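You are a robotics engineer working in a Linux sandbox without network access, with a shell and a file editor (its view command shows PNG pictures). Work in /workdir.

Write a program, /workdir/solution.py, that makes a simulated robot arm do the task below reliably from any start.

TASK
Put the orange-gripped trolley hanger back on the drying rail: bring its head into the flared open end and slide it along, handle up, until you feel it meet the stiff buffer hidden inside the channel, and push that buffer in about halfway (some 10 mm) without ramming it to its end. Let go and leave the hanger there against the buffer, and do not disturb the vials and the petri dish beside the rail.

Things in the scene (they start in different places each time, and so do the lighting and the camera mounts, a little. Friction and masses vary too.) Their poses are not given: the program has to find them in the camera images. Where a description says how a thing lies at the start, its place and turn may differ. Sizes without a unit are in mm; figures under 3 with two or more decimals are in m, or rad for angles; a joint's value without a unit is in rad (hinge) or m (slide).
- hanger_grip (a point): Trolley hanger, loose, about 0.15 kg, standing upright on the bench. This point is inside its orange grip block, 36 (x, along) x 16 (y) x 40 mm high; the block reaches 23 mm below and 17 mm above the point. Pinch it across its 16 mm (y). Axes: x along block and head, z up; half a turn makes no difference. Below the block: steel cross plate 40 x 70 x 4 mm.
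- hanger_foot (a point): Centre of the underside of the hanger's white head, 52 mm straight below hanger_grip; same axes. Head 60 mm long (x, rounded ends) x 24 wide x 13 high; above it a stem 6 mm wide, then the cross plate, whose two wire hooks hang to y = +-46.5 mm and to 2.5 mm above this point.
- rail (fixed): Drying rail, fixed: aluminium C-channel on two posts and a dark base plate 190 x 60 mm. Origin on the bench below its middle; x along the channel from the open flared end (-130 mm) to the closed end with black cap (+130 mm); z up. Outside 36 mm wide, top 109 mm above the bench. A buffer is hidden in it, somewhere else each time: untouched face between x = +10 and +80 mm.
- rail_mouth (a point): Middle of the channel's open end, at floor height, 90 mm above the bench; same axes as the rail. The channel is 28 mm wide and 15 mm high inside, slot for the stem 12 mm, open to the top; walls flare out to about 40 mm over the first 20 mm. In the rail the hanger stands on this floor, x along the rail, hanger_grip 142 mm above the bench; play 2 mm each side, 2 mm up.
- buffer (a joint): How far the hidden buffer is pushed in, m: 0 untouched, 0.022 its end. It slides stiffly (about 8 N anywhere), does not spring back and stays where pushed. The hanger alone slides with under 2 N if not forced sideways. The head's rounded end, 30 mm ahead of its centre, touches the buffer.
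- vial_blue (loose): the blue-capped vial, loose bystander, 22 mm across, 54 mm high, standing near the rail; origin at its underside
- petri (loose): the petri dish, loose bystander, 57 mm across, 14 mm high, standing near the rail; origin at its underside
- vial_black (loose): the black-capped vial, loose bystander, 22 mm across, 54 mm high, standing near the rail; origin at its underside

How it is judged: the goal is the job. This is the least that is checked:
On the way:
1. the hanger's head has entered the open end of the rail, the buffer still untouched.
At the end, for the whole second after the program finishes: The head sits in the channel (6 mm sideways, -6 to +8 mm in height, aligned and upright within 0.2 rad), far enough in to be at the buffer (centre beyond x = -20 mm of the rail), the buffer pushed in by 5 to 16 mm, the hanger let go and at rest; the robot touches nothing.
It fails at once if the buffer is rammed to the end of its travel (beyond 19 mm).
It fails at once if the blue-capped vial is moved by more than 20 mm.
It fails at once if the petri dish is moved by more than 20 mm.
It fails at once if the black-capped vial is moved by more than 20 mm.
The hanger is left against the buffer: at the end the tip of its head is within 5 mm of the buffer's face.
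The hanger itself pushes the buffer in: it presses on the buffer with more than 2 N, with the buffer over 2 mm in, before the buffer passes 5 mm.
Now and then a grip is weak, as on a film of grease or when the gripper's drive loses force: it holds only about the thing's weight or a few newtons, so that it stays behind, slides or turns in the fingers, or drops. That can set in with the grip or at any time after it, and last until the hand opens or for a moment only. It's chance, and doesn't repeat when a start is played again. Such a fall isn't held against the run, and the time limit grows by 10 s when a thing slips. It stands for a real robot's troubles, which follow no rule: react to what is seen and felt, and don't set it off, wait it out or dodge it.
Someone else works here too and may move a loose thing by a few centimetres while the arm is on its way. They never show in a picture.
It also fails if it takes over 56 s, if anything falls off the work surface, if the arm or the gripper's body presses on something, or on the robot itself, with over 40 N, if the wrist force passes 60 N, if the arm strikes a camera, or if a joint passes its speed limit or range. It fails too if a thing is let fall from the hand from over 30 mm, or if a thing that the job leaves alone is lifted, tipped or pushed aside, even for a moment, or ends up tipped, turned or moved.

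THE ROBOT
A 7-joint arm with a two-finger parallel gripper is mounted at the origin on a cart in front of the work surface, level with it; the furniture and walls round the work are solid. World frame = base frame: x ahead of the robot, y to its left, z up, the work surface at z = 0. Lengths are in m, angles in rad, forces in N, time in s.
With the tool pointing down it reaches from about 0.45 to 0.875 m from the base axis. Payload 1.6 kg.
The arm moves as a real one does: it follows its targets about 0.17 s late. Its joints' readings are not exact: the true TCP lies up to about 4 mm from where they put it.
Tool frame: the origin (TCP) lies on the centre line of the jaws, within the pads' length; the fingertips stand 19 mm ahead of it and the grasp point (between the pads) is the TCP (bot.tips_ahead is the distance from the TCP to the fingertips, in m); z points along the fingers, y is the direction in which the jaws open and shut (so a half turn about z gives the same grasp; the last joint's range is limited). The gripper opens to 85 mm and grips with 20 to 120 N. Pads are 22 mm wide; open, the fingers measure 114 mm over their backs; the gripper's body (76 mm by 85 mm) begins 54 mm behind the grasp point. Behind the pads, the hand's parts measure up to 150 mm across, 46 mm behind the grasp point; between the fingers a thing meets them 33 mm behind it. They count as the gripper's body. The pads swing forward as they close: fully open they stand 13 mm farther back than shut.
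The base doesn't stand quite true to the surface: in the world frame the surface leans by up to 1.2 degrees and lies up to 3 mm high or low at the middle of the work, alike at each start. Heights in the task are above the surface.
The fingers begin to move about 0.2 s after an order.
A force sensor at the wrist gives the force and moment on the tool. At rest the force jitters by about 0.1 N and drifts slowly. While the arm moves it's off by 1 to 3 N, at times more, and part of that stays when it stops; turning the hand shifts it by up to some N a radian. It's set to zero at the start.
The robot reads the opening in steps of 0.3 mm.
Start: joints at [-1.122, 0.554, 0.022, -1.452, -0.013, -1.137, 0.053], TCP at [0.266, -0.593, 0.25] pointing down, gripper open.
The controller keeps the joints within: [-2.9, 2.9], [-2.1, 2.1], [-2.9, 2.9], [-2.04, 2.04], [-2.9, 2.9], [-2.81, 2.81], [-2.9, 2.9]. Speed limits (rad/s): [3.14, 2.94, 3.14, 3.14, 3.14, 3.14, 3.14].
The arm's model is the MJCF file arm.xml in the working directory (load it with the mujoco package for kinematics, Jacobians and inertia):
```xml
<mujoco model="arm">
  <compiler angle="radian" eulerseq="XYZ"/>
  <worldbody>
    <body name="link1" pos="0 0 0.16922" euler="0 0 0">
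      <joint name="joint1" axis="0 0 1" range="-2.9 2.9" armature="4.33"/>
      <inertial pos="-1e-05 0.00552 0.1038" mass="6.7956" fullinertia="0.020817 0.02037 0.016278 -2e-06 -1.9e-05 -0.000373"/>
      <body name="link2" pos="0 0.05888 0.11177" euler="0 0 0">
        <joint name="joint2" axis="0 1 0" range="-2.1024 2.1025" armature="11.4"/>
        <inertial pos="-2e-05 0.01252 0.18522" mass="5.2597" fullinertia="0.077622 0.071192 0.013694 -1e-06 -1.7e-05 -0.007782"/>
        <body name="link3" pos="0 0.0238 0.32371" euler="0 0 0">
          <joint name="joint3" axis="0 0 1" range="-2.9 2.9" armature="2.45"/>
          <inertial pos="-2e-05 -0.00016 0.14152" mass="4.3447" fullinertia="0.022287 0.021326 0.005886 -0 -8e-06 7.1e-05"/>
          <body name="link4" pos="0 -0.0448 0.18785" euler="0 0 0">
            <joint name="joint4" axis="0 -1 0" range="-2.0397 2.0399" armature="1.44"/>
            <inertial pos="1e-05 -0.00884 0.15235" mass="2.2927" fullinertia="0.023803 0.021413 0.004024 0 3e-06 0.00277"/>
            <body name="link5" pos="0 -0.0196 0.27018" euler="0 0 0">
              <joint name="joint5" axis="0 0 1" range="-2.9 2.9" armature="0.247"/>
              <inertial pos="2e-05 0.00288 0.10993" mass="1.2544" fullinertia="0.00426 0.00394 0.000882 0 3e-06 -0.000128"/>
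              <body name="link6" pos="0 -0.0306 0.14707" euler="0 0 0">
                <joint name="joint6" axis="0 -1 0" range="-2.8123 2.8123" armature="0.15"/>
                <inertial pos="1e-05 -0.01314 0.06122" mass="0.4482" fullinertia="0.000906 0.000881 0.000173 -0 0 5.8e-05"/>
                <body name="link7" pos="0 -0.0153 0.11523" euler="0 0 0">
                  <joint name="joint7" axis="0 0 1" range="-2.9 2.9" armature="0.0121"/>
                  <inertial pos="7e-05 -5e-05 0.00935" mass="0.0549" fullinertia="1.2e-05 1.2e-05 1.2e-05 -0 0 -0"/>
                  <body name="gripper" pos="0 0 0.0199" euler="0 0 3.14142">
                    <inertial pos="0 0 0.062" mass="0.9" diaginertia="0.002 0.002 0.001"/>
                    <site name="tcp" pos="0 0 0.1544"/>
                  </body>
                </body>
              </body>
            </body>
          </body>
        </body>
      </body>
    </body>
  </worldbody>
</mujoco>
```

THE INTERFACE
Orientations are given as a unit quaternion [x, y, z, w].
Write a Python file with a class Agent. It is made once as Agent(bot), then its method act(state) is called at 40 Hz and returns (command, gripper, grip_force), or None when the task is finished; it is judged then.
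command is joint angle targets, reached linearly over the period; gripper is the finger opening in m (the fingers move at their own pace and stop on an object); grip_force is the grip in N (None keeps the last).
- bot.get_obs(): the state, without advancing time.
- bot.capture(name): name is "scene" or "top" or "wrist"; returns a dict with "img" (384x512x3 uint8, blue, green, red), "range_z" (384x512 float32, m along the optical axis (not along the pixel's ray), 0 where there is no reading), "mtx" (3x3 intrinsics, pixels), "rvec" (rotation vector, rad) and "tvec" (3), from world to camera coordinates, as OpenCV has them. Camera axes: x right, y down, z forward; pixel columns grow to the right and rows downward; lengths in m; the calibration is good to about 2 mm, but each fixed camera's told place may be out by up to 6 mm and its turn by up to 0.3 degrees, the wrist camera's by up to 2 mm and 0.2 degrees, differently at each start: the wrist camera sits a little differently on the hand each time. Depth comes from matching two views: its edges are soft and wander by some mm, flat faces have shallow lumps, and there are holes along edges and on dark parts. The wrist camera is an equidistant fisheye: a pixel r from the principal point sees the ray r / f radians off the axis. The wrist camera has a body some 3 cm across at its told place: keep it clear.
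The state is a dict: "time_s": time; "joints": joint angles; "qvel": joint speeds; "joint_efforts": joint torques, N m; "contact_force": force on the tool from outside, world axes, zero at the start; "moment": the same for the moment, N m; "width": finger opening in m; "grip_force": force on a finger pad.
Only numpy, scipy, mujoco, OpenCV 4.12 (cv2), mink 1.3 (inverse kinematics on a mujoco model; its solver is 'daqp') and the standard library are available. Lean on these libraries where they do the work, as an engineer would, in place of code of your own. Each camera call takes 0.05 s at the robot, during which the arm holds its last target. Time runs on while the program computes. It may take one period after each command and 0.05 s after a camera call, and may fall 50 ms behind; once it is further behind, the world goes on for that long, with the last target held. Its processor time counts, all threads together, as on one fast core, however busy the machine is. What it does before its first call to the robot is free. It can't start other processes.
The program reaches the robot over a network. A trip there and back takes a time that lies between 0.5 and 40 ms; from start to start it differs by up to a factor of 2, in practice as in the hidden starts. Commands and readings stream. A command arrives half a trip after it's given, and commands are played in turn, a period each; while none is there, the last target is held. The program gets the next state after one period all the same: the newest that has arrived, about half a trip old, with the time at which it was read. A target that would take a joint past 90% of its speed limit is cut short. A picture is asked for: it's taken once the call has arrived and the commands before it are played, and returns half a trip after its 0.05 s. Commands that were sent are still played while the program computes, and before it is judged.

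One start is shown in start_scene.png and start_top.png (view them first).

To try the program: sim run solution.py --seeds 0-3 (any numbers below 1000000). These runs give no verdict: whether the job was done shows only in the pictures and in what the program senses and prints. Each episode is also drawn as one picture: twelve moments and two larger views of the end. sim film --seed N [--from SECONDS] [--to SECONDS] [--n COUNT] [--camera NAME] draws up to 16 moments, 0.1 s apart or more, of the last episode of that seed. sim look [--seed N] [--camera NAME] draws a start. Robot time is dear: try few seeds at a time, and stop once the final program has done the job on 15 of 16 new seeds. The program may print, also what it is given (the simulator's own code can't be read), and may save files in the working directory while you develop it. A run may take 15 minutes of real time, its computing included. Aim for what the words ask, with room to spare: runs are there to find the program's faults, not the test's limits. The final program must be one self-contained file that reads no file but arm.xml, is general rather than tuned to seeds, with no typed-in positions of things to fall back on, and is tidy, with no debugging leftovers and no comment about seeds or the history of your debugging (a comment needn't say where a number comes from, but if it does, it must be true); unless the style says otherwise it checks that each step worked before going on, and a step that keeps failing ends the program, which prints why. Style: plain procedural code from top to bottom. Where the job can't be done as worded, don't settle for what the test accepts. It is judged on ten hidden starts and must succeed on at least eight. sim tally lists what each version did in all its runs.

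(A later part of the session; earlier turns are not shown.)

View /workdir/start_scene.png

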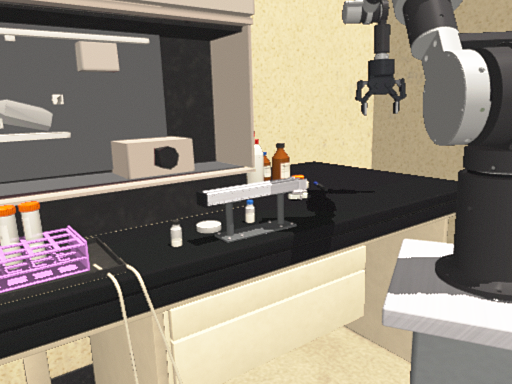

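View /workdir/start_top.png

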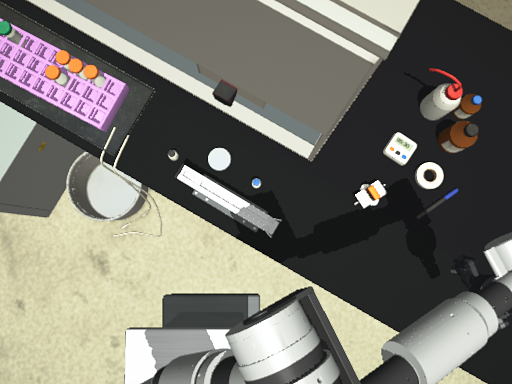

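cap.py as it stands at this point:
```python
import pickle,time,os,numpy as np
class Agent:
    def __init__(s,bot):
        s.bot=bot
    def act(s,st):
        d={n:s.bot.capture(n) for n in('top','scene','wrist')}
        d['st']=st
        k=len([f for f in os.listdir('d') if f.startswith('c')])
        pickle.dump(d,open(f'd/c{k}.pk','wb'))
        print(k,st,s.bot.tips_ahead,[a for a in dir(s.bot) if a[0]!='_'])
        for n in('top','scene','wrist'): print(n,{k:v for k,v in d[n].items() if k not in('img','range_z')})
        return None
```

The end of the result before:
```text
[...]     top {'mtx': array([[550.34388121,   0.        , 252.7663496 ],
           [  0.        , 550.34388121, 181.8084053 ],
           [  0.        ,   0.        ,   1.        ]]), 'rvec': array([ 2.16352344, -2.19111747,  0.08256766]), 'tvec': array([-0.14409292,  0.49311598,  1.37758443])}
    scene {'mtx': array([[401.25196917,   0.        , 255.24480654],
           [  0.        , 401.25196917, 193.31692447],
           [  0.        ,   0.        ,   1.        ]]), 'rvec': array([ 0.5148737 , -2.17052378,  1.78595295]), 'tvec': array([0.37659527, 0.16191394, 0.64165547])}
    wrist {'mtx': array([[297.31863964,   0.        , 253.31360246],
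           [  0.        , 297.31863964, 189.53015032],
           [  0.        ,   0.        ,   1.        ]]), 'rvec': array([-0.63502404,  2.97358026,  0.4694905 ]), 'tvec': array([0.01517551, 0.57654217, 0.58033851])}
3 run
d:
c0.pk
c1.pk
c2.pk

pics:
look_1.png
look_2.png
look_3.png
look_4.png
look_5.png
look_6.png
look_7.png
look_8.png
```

```bash
cd /workdir; cat > u.py <<'E'
import pickle,numpy as np,cv2,mujoco
from scipy.spatial.transform import Rotation as Rot
np.set_printoptions(precision=4,suppress=True,linewidth=160)
M=mujoco.MjModel.from_xml_path('arm.xml');D=mujoco.MjData(M)
def fk(q):
    D.qpos[:]=q;mujoco.mj_kinematics(M,D);return D.site_xpos[0].copy(),D.site_xmat[0].reshape(3,3).copy()
def cloud(c,fish=False):
    K=c['mtx'];v,u=np.mgrid[:384,:512];x=(u-K[0,2])/K[0,0];y=(v-K[1,2])/K[1,1]
    if fish:
        r=np.hypot(x,y)+1e-9;s=np.tan(np.minimum(r,1.5))/r;x=x*s;y=y*s
    z=c['range_z'];P=np.dstack([x*z,y*z,z]);R=cv2.Rodrigues(c['rvec'])[0]
    return (P-c['tvec'])@R,z>0
E
cat > a.py <<'E'
from u import *
d=pickle.load(open('d/c0.pk','rb'))
p,R=fk(d['st']['joints']);print(p,R)
for n in('top','scene','wrist'):
    c=d[n];Rc=cv2.Rodrigues(c['rvec'])[0];o=-Rc.T@c['tvec'];print(n,o,Rc[2])
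print('in tool',R.T@(o-p));print(R.T@Rc.T)
ims=[]
for n in('top','scene','wrist'):
    P,ok=cloud(d[n],n=='wrist')
    h=cv2.applyColorMap(np.clip((P[...,2]+.02)/.2*255,0,255).astype(np.uint8),cv2.COLORMAP_TURBO);h[~ok]=0
    ims.append(np.vstack([d[n]['img'],h]))
cv2.imwrite('m.png',np.hstack(ims))
H=np.zeros((700,700))-1
for n in('top','scene'):
    P,ok=cloud(d[n]);P=P[ok];P=P[np.argsort(P[:,2])]
    i=((1.2-P[:,0])/.002).astype(int);j=((.6-P[:,1])/.002).astype(int);k=(i>=0)&(i<700)&(j>=0)&(j<700)
    np.maximum.at(H,(i[k],j[k]),P[k,2])
H=cv2.dilate(H,np.ones((2,2)))
h=cv2.applyColorMap(np.clip((H+.02)/.8*255,0,255).astype(np.uint8),cv2.COLORMAP_TURBO);h[H<-.1]=0
for k in range(0,700,50):h[k,::4]=255;h[::4,k]=255
cv2.imwrite('m2.png',cv2.resize(h,None,fx=1.5,fy=1.5))
E
python a.py
```

View /workdir/m.png

View /workdir/m2.png

```text
[ 0.2654 -0.5928  0.2494] [[ 0.4086 -0.9127 -0.0007]
 [-0.9127 -0.4086  0.0016]
 [-0.0017 -0.     -1.    ]]
top [ 0.3767 -0.1491  1.3884] [ 0.0734 -0.0042 -0.9973]
scene [0.0859 0.7109 0.2706] [ 0.4434 -0.8729 -0.2034]
wrist [ 0.3108 -0.6577  0.3745] [-0.1256  0.2813 -0.9514]
in tool [ 0.0776 -0.015  -0.1252]
[[-0.0002 -0.9519 -0.3064]
 [ 1.     -0.0001 -0.0002]
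 [ 0.0002 -0.3064  0.9519]]
```

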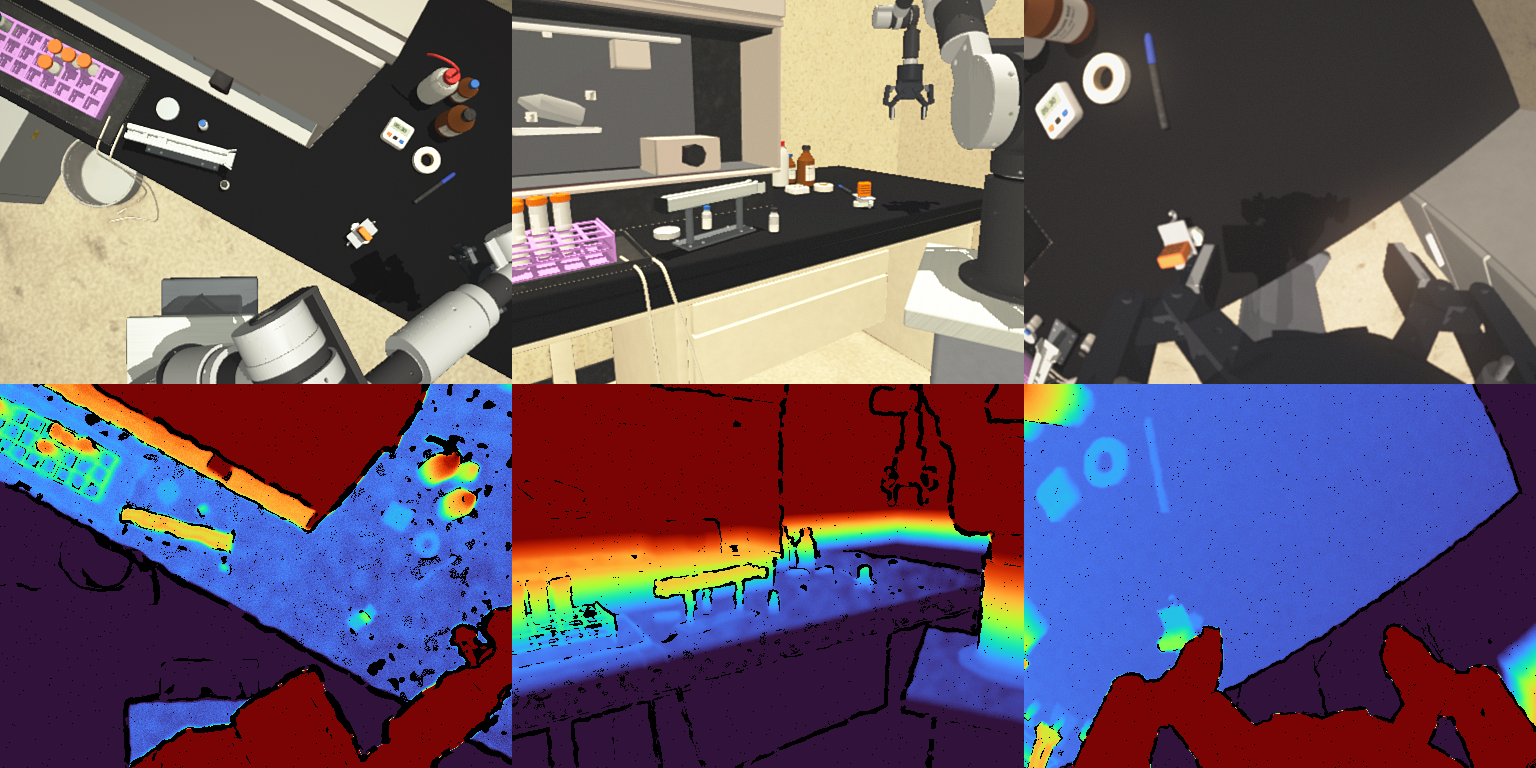

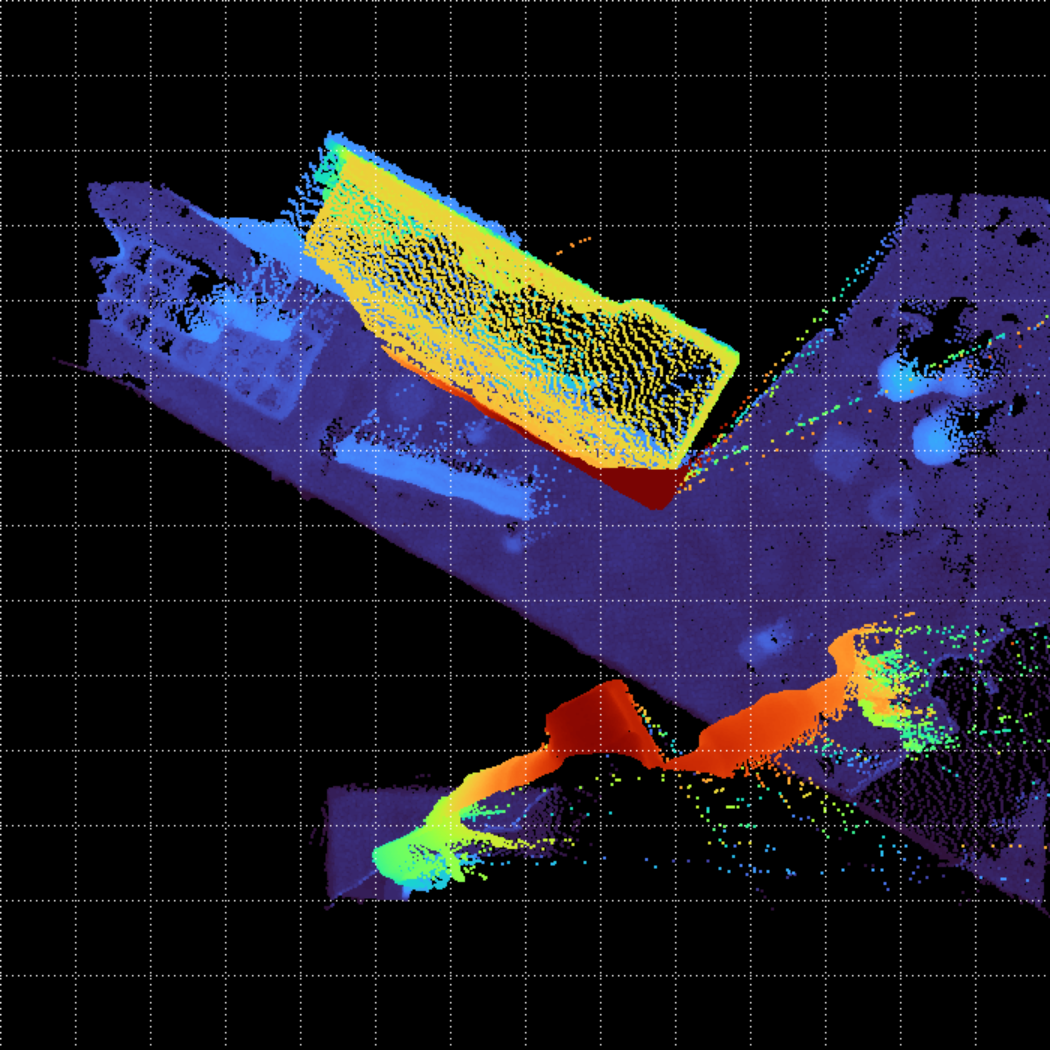

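```bash
cd /workdir; cat > a.py <<'E'
from u import *
d=pickle.load(open('d/c2.pk','rb'))
a=np.radians(61); e=np.array([np.cos(a),np.sin(a),0]); n=np.array([np.sin(a),-np.cos(a),0])
def plot(sel,ax,ay,x0,y0):
    im=np.zeros((750,750,3),np.uint8)
    for k in range(0,750,50):im[k]=50;im[:,k]=50
    for k in range(0,750,50):
        cv2.putText(im,f'{x0+k*.002:.1f}',(k,745),0,.35,(255,255,255));cv2.putText(im,f'{y0+(750-k)*.002:.1f}',(0,k),0,.35,(255,255,255))
    for nm,col in(('top',(0,255,0)),('scene',(0,128,255))):
        P,ok=cloud(d[nm]);P=P[ok];Q=np.c_[P@n,P@e,P[:,2]];Q=Q[sel(Q)]
        j=((Q[:,ax]-x0)/.002).astype(int);i=(750-(Q[:,ay]-y0)/.002).astype(int);k=(i>=0)&(i<750)&(j>=0)&(j<750)
        im[i[k],j[k]]=col
    return im
cv2.imwrite('m.png',np.hstack([plot(lambda Q:(Q[:,1]>-.1)&(Q[:,1]<.5),0,2,-.2,-.2),plot(lambda Q:(Q[:,2]>.035),1,0,-.7,-.2)]))
for k in range(3):
    d=pickle.load(open(f'd/c{k}.pk','rb'))
    for nm in('top','scene','wrist'):
        P,ok=cloud(d[nm],nm=='wrist');P=P[ok];P=P[(abs(P[:,2])<.025)&(P@n>.42)&(P@n<.7)&(abs(P@e)<.5)]
        for it in range(5):
            A=np.c_[P[:,0]-.55,P[:,1]+.15,np.ones(len(P))];c=np.linalg.lstsq(A,P[:,2],rcond=None)[0];r=P[:,2]-A@c;P=P[abs(r)<2.5*r.std()]
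        print(k,nm,c,r.std())
E
python a.py
```

View /workdir/m.png

```text
0 top [0.0162 0.0075 0.0077] 0.0035388651923236587
0 scene [0.0249 0.0062 0.0007] 0.003172769037999609
0 wrist [0.0158 0.0011 0.0068] 0.0007732210561867937
1 top [0.0173 0.0072 0.0033] 0.0037017550748605
1 scene [ 0.0291  0.006  -0.0032] 0.0032077583634406285
1 wrist [ 0.0141 -0.0008  0.0041] 0.0007722970588039491
2 top [0.0134 0.0002 0.0053] 0.0037568653418422688
2 scene [0.0177 0.0043 0.0067] 0.0028750811990143374
2 wrist [0.0163 0.0016 0.0079] 0.0007607768340112462
```

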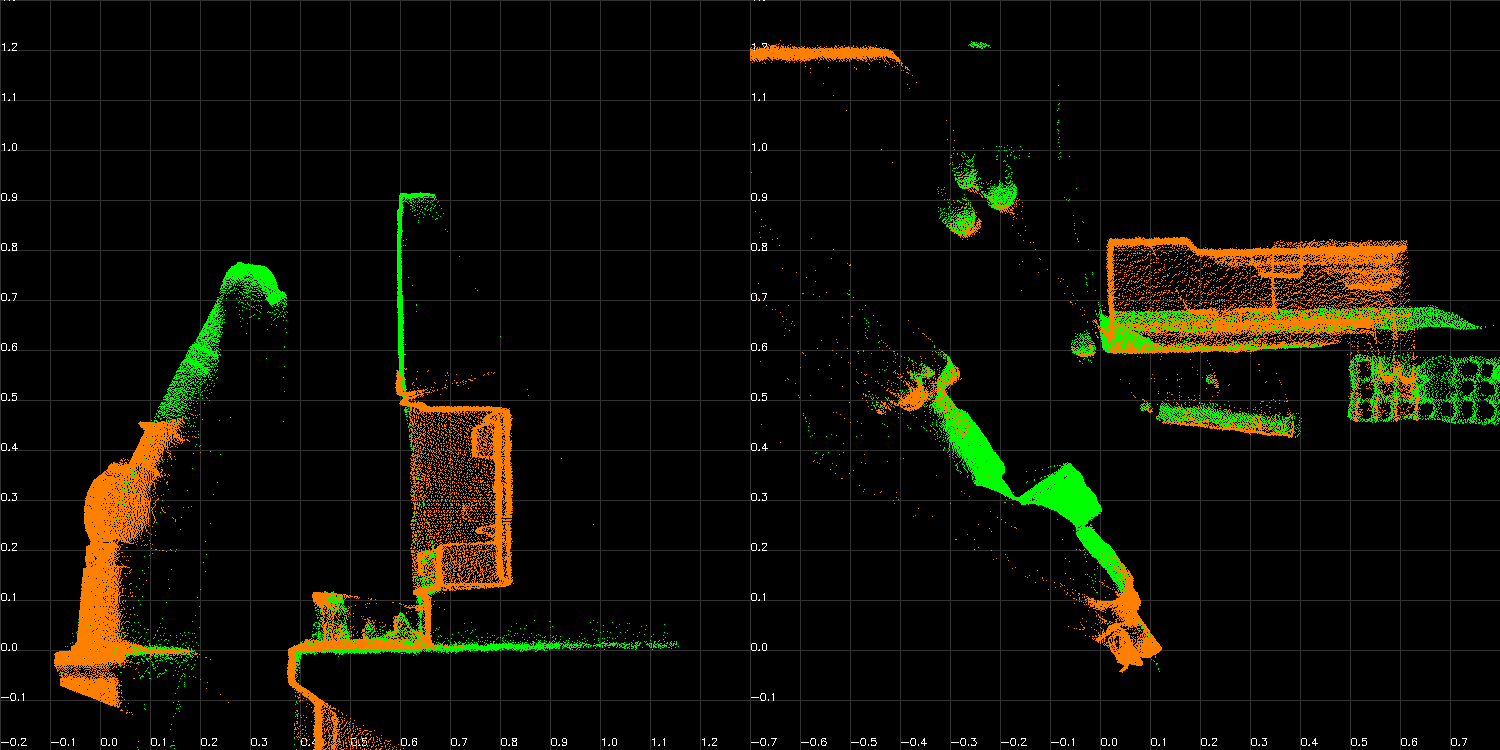

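```bash
cd /workdir; for s in $(seq 7 42); do sim look --seed $s --camera top >/dev/null; done; python -c "
import cv2,numpy as np
im=[cv2.imread(f'pics/look_{i}.png')[90:290,100:440].copy() for i in range(9,45)]
for k,i in enumerate(im): cv2.putText(i,str(k+7),(5,190),0,.7,(0,0,255),2)
im=im[:35]
cv2.imwrite('m.png',np.vstack([np.hstack(im[i:i+5]) for i in range(0,35,5)]))"
```

View /workdir/m.png

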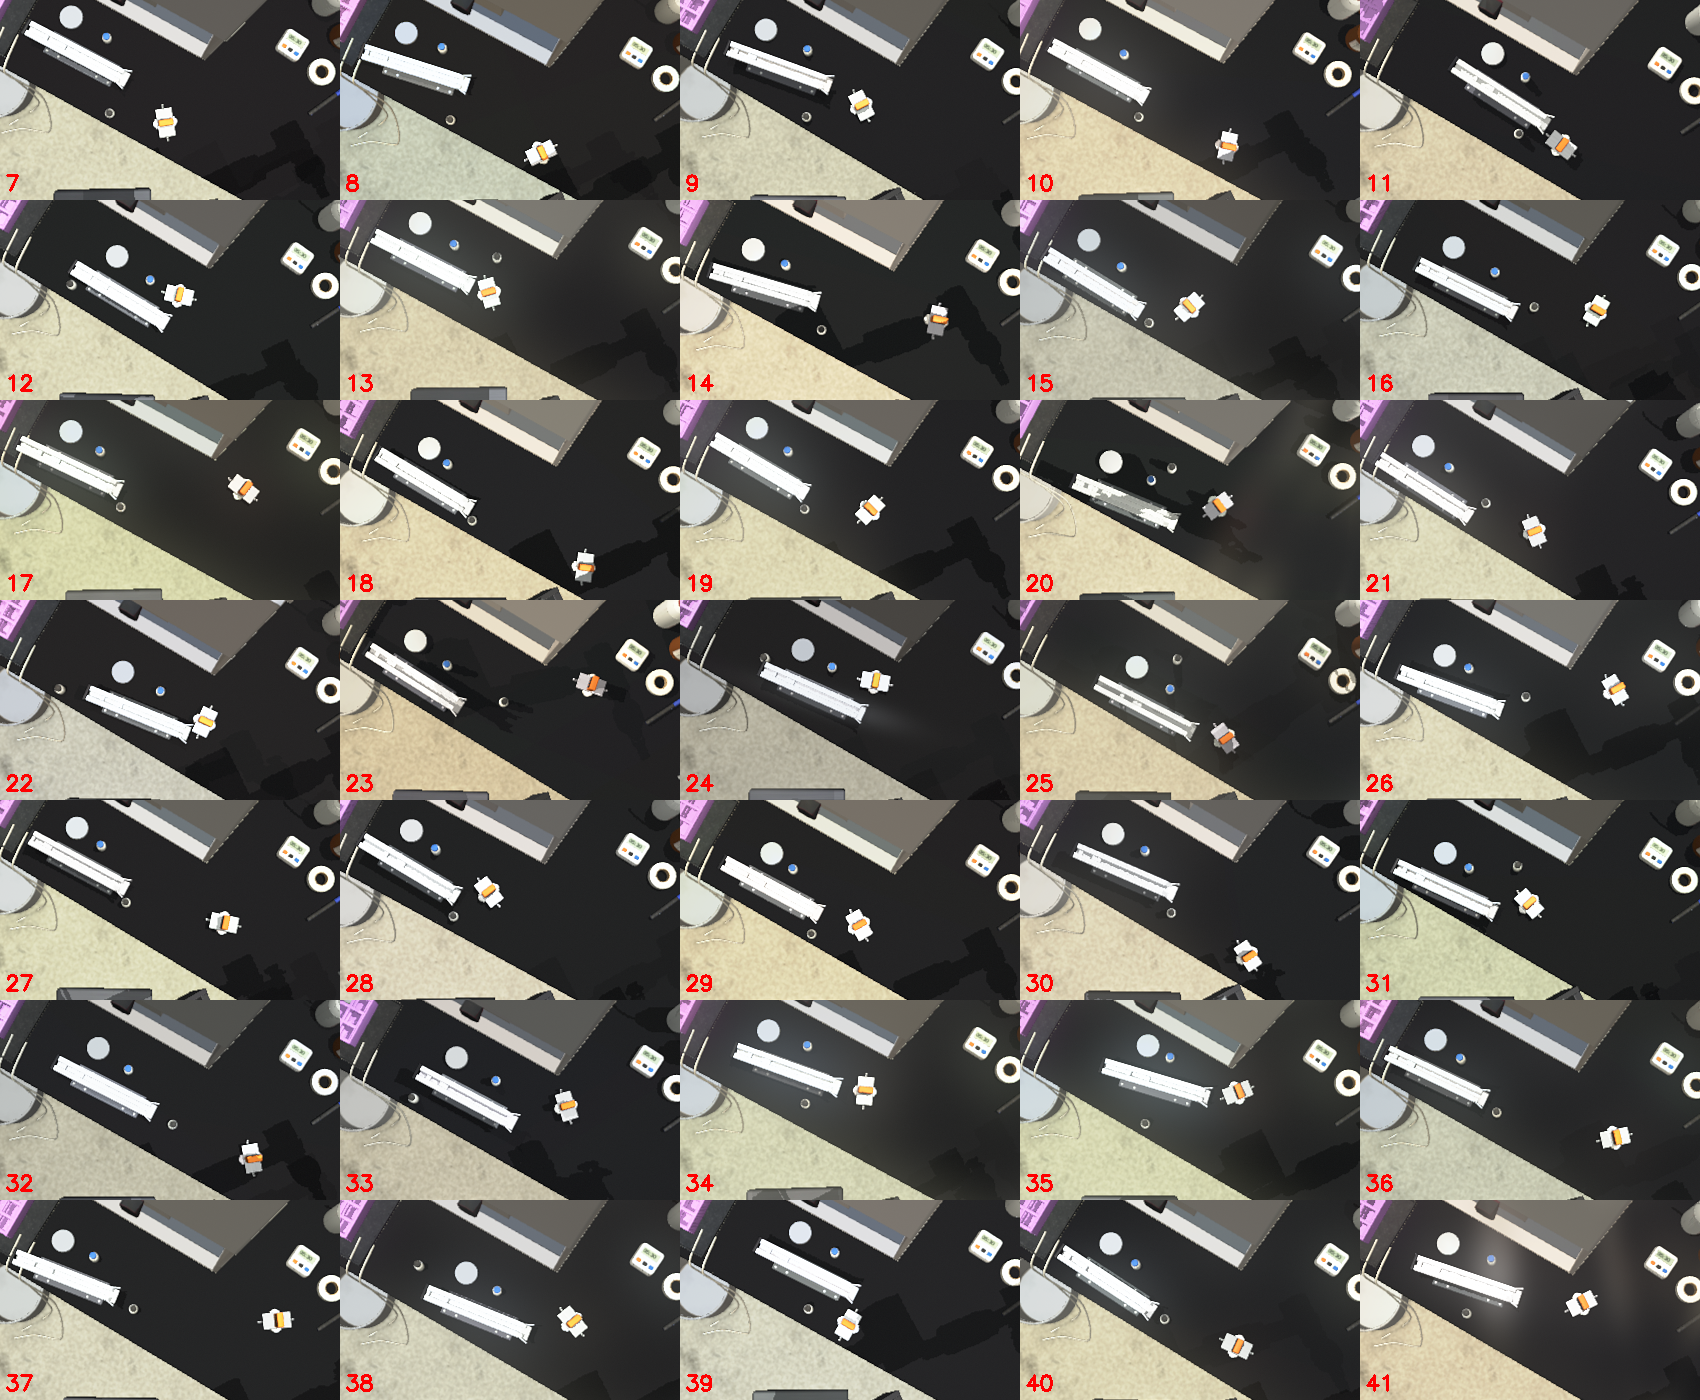

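```bash
cd /workdir; sed -i '/print(/d' cap.py; sim run cap.py --seeds 11-13 | grep seed; for s in 18 20 22 23 24 25 35 37 39; do sim run cap.py --seeds $s | grep seed; done
cat > a.py <<'E'
from u import *
ims=[]
for k in range(15):
    d=pickle.load(open(f'd/c{k}.pk','rb'));c=d['top']
    P,ok=cloud(c);z=P[...,2]-(.016*(P[...,0]-.55)+.005)
    m=(ok&(z>.085)&(z<.13)).astype(np.uint8)
    m=cv2.morphologyEx(m,cv2.MORPH_OPEN,np.ones((3,3)))
    n,l,s,ce=cv2.connectedComponentsWithStats(m)
    for i in range(1,n):
        if s[i,4]>300:
            Q=P[l==i][:,:2].astype(np.float32);r=cv2.minAreaRect(Q)
            if .22<max(r[1])<.33 and min(r[1])<.07:
                a=np.radians(r[2]+(90 if r[1][1]>r[1][0] else 0));e=np.array([np.cos(a),np.sin(a)]);e*=np.sign(e[1])
                print(k,np.round(r[0],3),np.round(r[1],3),np.degrees(np.arctan2(e[1],e[0])).round(1),[np.linalg.norm(r[0]+e*t).round(3) for t in(-.17,-.13,-.05)]);cc=ce[i].astype(int)
    sl=np.s_[cc[1]-45:cc[1]+45,cc[0]-75:cc[0]+85]
    h=cv2.applyColorMap(np.clip((z+.02)/.16*255,0,255).astype(np.uint8),cv2.COLORMAP_TURBO);h[~ok]=0
    ims.append(cv2.resize(np.hstack([c['img'][sl],h[sl]]),None,fx=2,fy=2,interpolation=cv2.INTER_NEAREST))
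cv2.imwrite('m.png',np.vstack([np.hstack(ims[i:i+3]) for i in range(0,15,3)]))
E
python a.py
```

View /workdir/m.png

```text
seed 11: ran (1.57 s)
seed 12: ran (1.57 s)
seed 13: ran (1.57 s)
seed 18: ran (1.57 s)
seed 20: ran (1.53 s)
seed 22: ran (1.53 s)
seed 23: ran (1.57 s)
seed 24: ran (1.57 s)
seed 25: ran (1.56 s)
seed 35: ran (1.56 s)
seed 37: ran (1.55 s)
seed 39: ran (1.54 s)
0 [0.567 0.025] [0.263 0.039] 72.5 [np.float64(0.534), np.float64(0.537), np.float64(0.552)]
1 [ 0.568 -0.   ] [0.262 0.035] 58.9 [np.float64(0.502), np.float64(0.513), np.float64(0.543)]
2 [ 0.527 -0.004] [0.259 0.034] 67.8 [np.float64(0.49), np.float64(0.494), np.float64(0.511)]
3 [ 0.488 -0.068] [0.255 0.036] 60.0 [np.float64(0.457), np.float64(0.46), np.float64(0.476)]
4 [0.565 0.031] [0.258 0.037] 61.3 [np.float64(0.497), np.float64(0.509), np.float64(0.541)]
5 [ 0.503 -0.115] [0.265 0.038] 57.5 [np.float64(0.485), np.float64(0.487), np.float64(0.501)]
6 [0.528 0.039] [0.26  0.035] 59.1 [np.float64(0.454), np.float64(0.467), np.float64(0.503)]
7 [ 0.471 -0.049] [0.262 0.038] 65.8 [np.float64(0.45), np.float64(0.45), np.float64(0.46)]
8 [ 0.463 -0.108] [0.258 0.035] 68.1 [np.float64(0.48), np.float64(0.473), np.float64(0.47)]
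9 [0.517 0.02 ] [0.268 0.036] 59.4 [np.float64(0.449), np.float64(0.46), np.float64(0.492)]
10 [ 0.483 -0.077] [0.253 0.038] 66.7 [np.float64(0.477), np.float64(0.474), np.float64(0.479)]
11 [ 0.449 -0.089] [0.251 0.035] 64.0 [np.float64(0.446), np.float64(0.443), np.float64(0.448)]
12 [ 0.526 -0.105] [0.26  0.038] 75.3 [np.float64(0.554), np.float64(0.545), np.float64(0.536)]
13 [0.547 0.077] [0.26  0.036] 70.0 [np.float64(0.496), np.float64(0.504), np.float64(0.531)]
14 [ 0.538 -0.075] [0.27  0.039] 62.9 [np.float64(0.513), np.float64(0.515), np.float64(0.529)]
```

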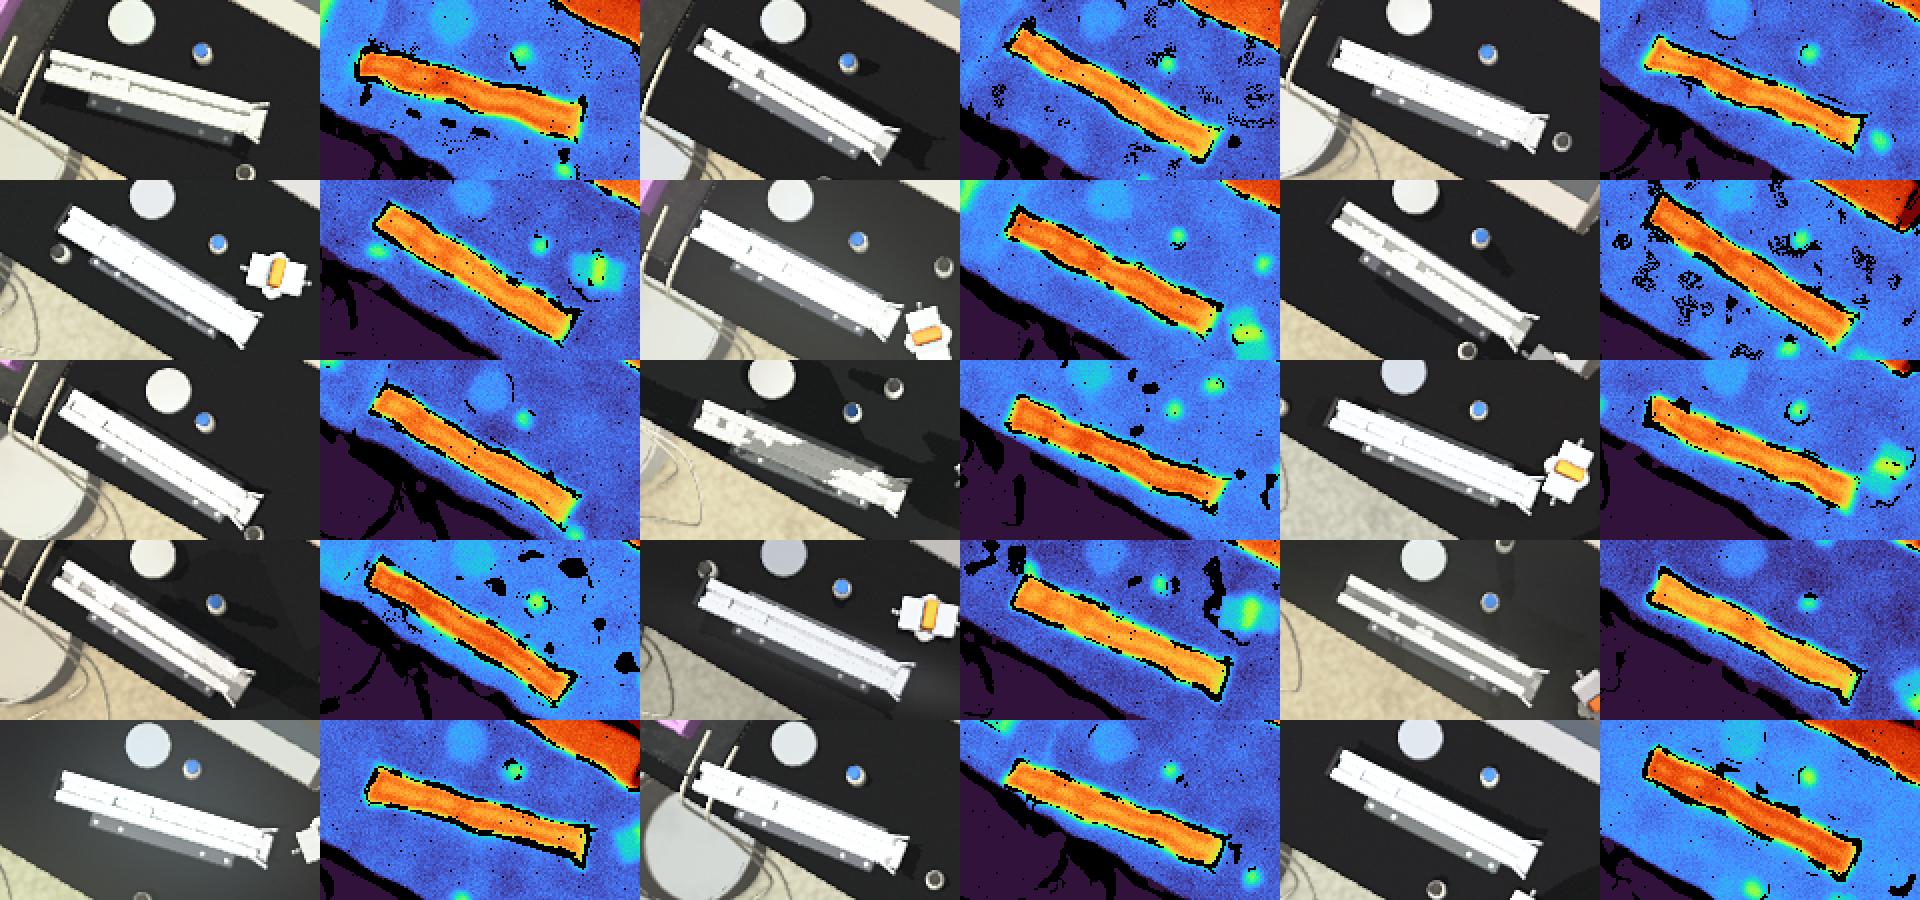

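```bash
cd /workdir; cat > a.py <<'E'
from u import *
from scipy.optimize import minimize
for z in(.06,.15,.25):
  for q3 in (-1.2,-.9,-.6,-.3,0,.3,.6,.9,1.2):
    def cons(q):
        p,R=fk(q);return [p[1],p[2]-z,R[0,2],R[1,2],q[2]-q3,q[6]]
    r=minimize(lambda q:fk(q)[0][0],[0,.4,q3,-1.9,0,-.9,0],constraints={'type':'eq','fun':cons},bounds=[(-2.9,2.9),(-2.1,2.1),(-2.9,2.9),(-2.0,2.0),(-2.9,2.9),(-2.8,2.8),(-2.9,2.9)])
    fk(r.x);print(z,q3,round(r.fun,3),r.x,D.xpos[4],r.success)
E
python a.py
```

```text
0.06 -1.2 0.408 [ 0.7609  1.1465 -1.2    -2.      1.2987 -1.0797  0.    ] [0.2793 0.3577 0.5297] True
0.06 -0.9 0.421 [ 0.6559  0.8902 -0.9    -2.      1.0234 -0.7938  0.    ] [0.2641 0.2725 0.6302] True
0.06 -0.6 0.443 [ 0.4865  0.727  -0.6    -2.      0.6939 -0.6271  0.    ] [0.2625 0.1905 0.68  ] True
0.06 -0.3 0.472 [ 0.2801  0.6346 -0.3    -2.      0.3392 -0.5546  0.    ] [0.2702 0.1192 0.7008] True
0.06 0 0.504 [ 0.0548  0.5923  0.     -2.     -0.     -0.5493  0.    ] [0.2831 0.0535 0.7054] True
0.06 0.3 0.535 [-0.1747  0.59    0.3    -2.     -0.2985 -0.5933  0.    ] [ 0.2981 -0.0121  0.6987] True
0.06 0.6 0.562 [-0.3966  0.6271  0.6    -2.     -0.5547 -0.6804  0.    ] [ 0.3134 -0.0817  0.6804] True
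0.06 0.9 0.584 [-0.6     0.7126  0.9    -2.     -0.7788 -0.817   0.    ] [ 0.3289 -0.1586  0.6451] True
0.06 1.2 0.601 [-0.7708  0.8659  1.2    -2.     -0.9817 -1.0232  0.    ] [ 0.3452 -0.2426  0.5807] True
0.15 -1.2 0.39 [ 0.8322  0.8705 -1.2    -2.      0.9871 -1.0238  0.    ] [0.1961 0.3141 0.6426] True
0.15 -0.9 0.407 [ 0.7156  0.6451 -0.9    -2.      0.6897 -0.8334  0.    ] [0.175  0.2248 0.7108] True
0.15 -0.6 0.43 [ 0.5234  0.5131 -0.6    -2.      0.4183 -0.7511  0.    ] [0.1756 0.1541 0.7391] True
0.15 -0.3 0.456 [ 0.2957  0.442  -0.3    -2.      0.1916 -0.7261  0.    ] [0.1863 0.0984 0.749 ] True
0.15 0 0.483 [ 0.0572  0.4103  0.     -2.     -0.     -0.7313  0.    ] [0.2016 0.0495 0.7501] True
0.15 0.3 0.51 [-0.1793  0.4086  0.3    -2.     -0.1718 -0.7568  0.    ] [0.2191 0.0008 0.7452] True
0.15 0.6 0.536 [-0.4059  0.4364  0.6    -2.     -0.338  -0.8033  0.    ] [ 0.2378 -0.0524  0.7339] True
0.15 0.9 0.558 [-0.6153  0.5018  0.9    -2.     -0.5106 -0.8805  0.    ] [ 0.2577 -0.115   0.7126] True
0.15 1.2 0.577 [-0.7951  0.6248  1.2    -2.     -0.6985 -1.0119  0.    ] [ 0.2807 -0.1913  0.6715] True
0.25 -1.2 0.352 [ 1.016   0.5038 -1.2    -2.      0.5564 -1.0198  0.    ] [0.0544 0.2138 0.7491] True
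0.25 -0.9 0.37 [ 0.8449  0.3338 -0.9    -2.      0.32   -0.9541  0.    ] [0.0482 0.1369 0.7758] True
0.25 -0.6 0.391 [ 0.5984  0.2511 -0.6    -2.      0.1746 -0.9402  0.    ] [0.059  0.0956 0.7828] True
0.25 -0.3 0.414 [ 0.3305  0.2109 -0.3    -2.      0.0766 -0.9412  0.    ] [0.0761 0.0683 0.784 ] True
0.25 0 0.438 [ 0.0631  0.1938  0.     -2.      0.     -0.9478  0.    ] [0.0959 0.044  0.783 ] True
0.25 0.3 0.463 [-0.1954  0.1929  0.3    -2.     -0.0693 -0.9583  0.    ] [0.1167 0.0176 0.7805] True
0.25 0.6 0.487 [-0.441   0.2078  0.6    -2.     -0.1413 -0.9739  0.    ] [ 0.1373 -0.0143  0.7763] True
0.25 0.9 0.508 [-0.6696  0.2446  0.9    -2.     -0.2274 -0.9996  0.    ] [ 0.1579 -0.055   0.7688] True
0.25 1.2 0.527 [-0.8722  0.3203  1.2    -2.     -0.3454 -1.0487  0.    ] [ 0.18   -0.111   0.7534] True
```

```bash
cd /workdir; cat > ex.py <<'E'
import pickle,numpy as np,mujoco,mink,cv2,time
from scipy.spatial.transform import Rotation as Rot
M=mujoco.MjModel.from_xml_path('arm.xml');C=mink.Configuration(M)
T=mink.FrameTask('tcp','site',1.,.3);PT=mink.PostureTask(M,[0,0,.1,0,0,0,0]);PT.set_target(np.array([0,0,-.8,0,0,0,0.]))
def ik(p,R,q,n=30):
    C.update(q);T.set_target(mink.SE3.from_rotation_and_translation(mink.SO3.from_matrix(R),np.array(p)))
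    for i in range(n):
        v=mink.solve_ik(C,[T,PT],1.,'daqp',1e-5);C.integrate_inplace(v*min(1,.3/max(abs(v).max(),1e-9)),1.)
    return C.q.copy()
def down(y,t=0): return (Rot.from_euler('z',y)*Rot.from_euler('x',np.pi)*Rot.from_euler('y',t)).as_matrix()
class Agent:
    def __init__(s,bot):
        s.bot=bot;s.g=s.run();s.w=.085;s.f=40;s.log=[];s.caps=[]
    def act(s,st):
        s.st=st;s.log.append(st)
        q=next(s.g,None)
        return None if q is None else (q,s.w,s.f)
    def go(s,p,R,t,wait=.4,cap=True):
        t0=time.process_time();q=ik(p,R,s.q);print(q.round(2),time.process_time()-t0);q0=s.q;n=int(t*40)
        for i in range(1,n+1):
            u=i/n;s.q=q0+(q-q0)*(10*u**3-15*u**4+6*u**5);yield s.q
        for i in range(int(wait*40)):yield s.q
        if cap:
            d={n:s.bot.capture(n) for n in('wrist','scene','top')};d['st']=s.st;d['q']=s.q;s.caps.append(d)
    def run(s):
        s.q=s.st['joints'].copy()
        c=s.bot.capture('top');K=c['mtx'];v,u=np.mgrid[:384,:512];z=c['range_z']
        P=(np.dstack([(u-K[0,2])/K[0,0]*z,(v-K[1,2])/K[1,1]*z,z])-c['tvec'])@cv2.Rodrigues(c['rvec'])[0]
        h=cv2.cvtColor(c['img'],cv2.COLOR_BGR2HSV);m=(h[...,0]>5)&(h[...,0]<30)&(h[...,1]>110)&(h[...,2]>120)&(z>0)&(P[...,2]>.03)&(P[...,2]<.09)&(P[...,0]<.5)&(P[...,1]<-.2)
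        Q=P[m];g=np.median(Q,0);w,V=np.linalg.eigh(np.cov(Q[:,:2].T));ya=np.arctan2(V[1,1],V[0,1]);ya=(ya+np.pi/2)%np.pi-np.pi/2;print(g,ya)
        a=np.radians(72.5);e=np.array([np.cos(a),np.sin(a),0]);r=np.array([.567,.025,.007])
        yield from s.go([g[0],g[1],.2],down(ya),2)
        yield from s.go([g[0],g[1],.115],down(ya),1)
        yield from s.go([g[0],g[1],.2],down(ya),.8,0,False)
        yield from s.go(r-.17*e+[0,0,.22],down(a),2)
        yield from s.go(r-.18*e+[0,0,.15],down(a),1)
        yield from s.go(r-.18*e+[0,0,.2],down(a,-.5),1.2)
        s.w=.03
        yield from s.go(r-.08*e+[0,0,.18],down(a),1.2)
        pickle.dump((s.caps,s.log),open('d/ex.pk','wb'))
E
sim run ex.py --seeds 1
cat > a.py <<'E'
from u import *
caps,log=pickle.load(open('d/ex.pk','rb'))
ims=[];sc=[]
for d in caps:
    P,ok=cloud(d['wrist'],1)
    h=cv2.applyColorMap(np.clip((P[...,2]+.0)/.14*255,0,255).astype(np.uint8),cv2.COLORMAP_TURBO);h[~ok]=0
    ims.append(np.vstack([d['wrist']['img'],h]));sc.append(d['scene']['img'])
    print(d['st']['contact_force'],d['st']['joints']-d['q'])
cv2.imwrite('m.png',np.vstack([np.hstack(ims[:3]),np.hstack(ims[3:])]))
cv2.imwrite('m2.png',np.vstack([np.hstack(sc[:3]),np.hstack(sc[3:])]))
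E
python a.py
```

View /workdir/m.png

View /workdir/m2.png

```text
seed 1: stopped at 6.24 s: the arm or the gripper's body pressed on something with over 40 N (arm wrist1 on spectrometer_c0) (6.24 s)
  peaks (forces smoothed over 0.04 s; joint_speed as a share of its limit): {'wrist_N': 8.02, 'joint_speed': 0.59}
  printed:
    [ 0.34598693 -0.41995089  0.06014899] 0.7690918635799808
    [-0.33  0.71 -0.8  -1.64  0.57 -1.04 -2.07] 0.004002219999999945
    [-0.34  0.85 -0.8  -1.69  0.74 -0.93 -2.2 ] 0.004000749999999997
    [-0.33  0.71 -0.8  -1.64  0.57 -1.04 -2.07] 0.003999980000000014
    [ 0.31  0.65 -0.8  -1.64  0.52 -1.07 -1.91] 0.006118499999999971
seed 1 drawn, picture: /workdir/pics/film_16_1.png
1 run
Traceback (most recent call last):
  File "/workdir/a.py", line 2, in <module>
    caps,log=pickle.load(open('d/ex.pk','rb'))
                         ~~~~^^^^^^^^^^^^^^^^
FileNotFoundError: [Errno 2] No such file or directory: 'd/ex.pk'
```

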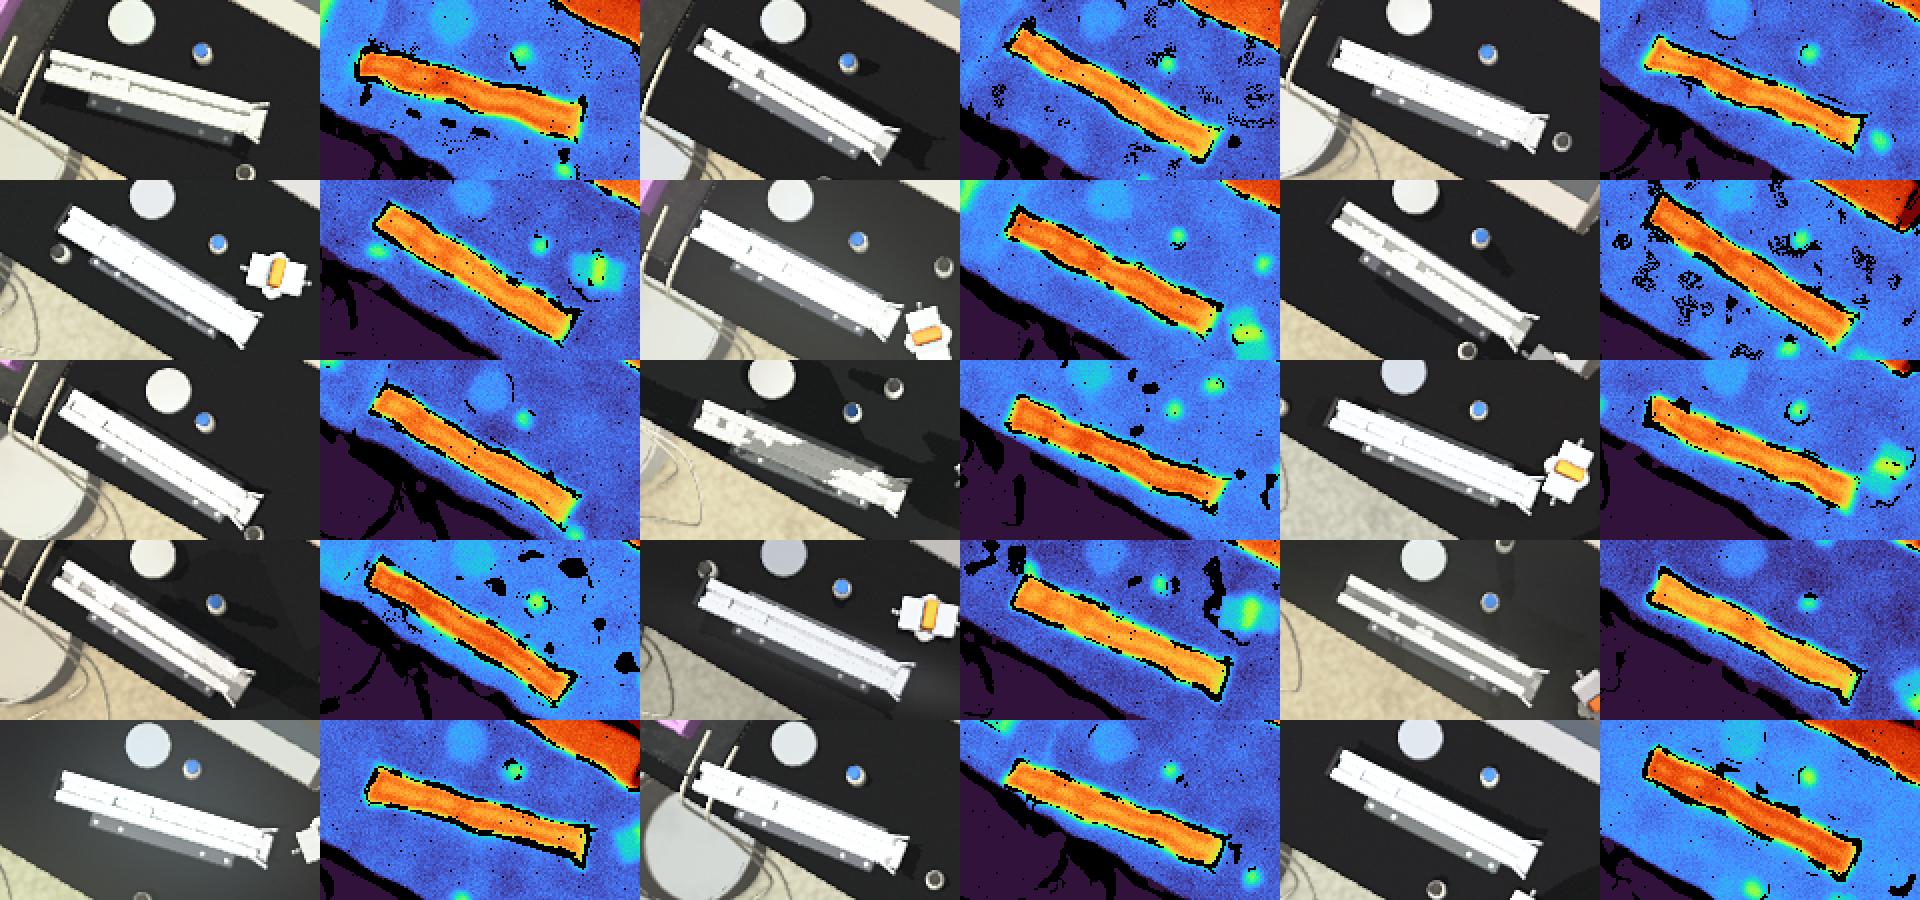

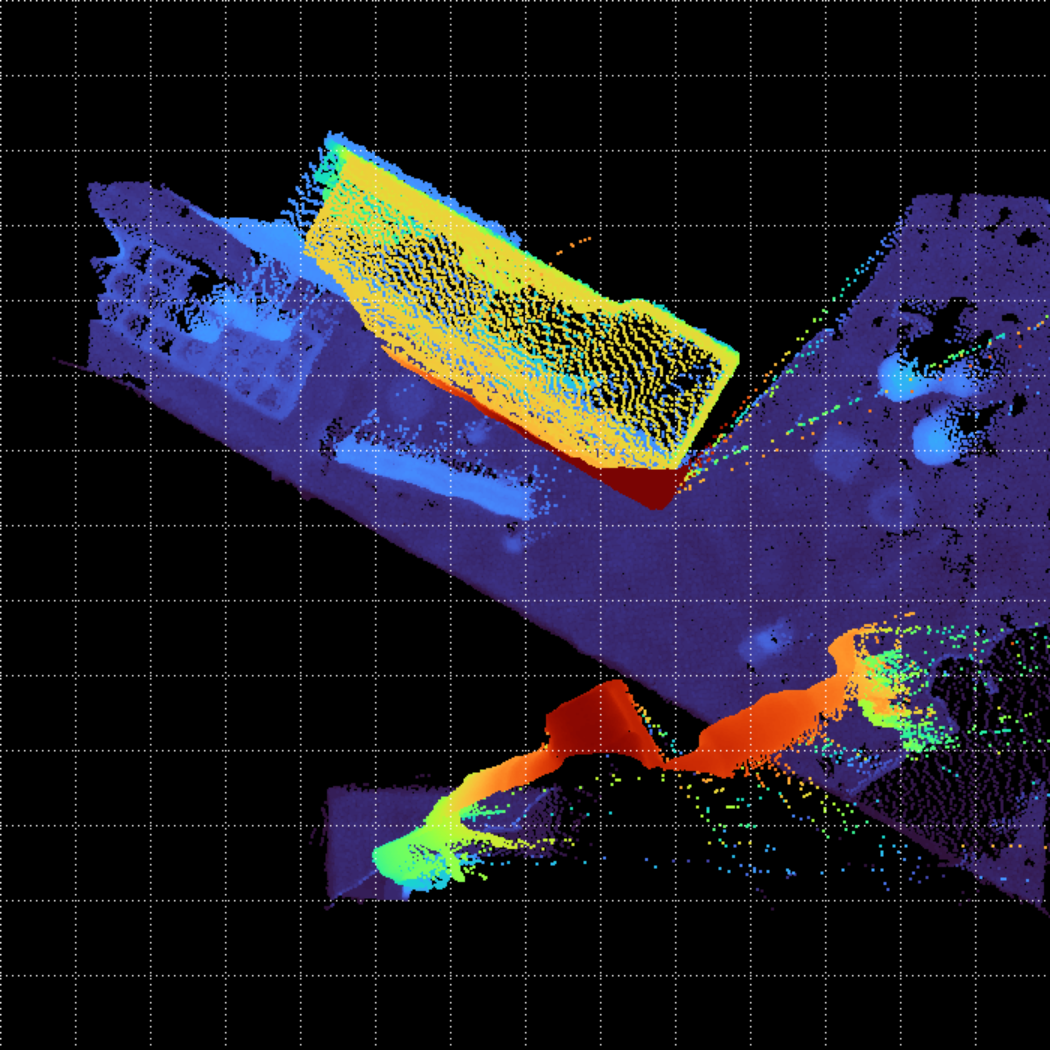

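View /workdir/pics/film_16_1.png

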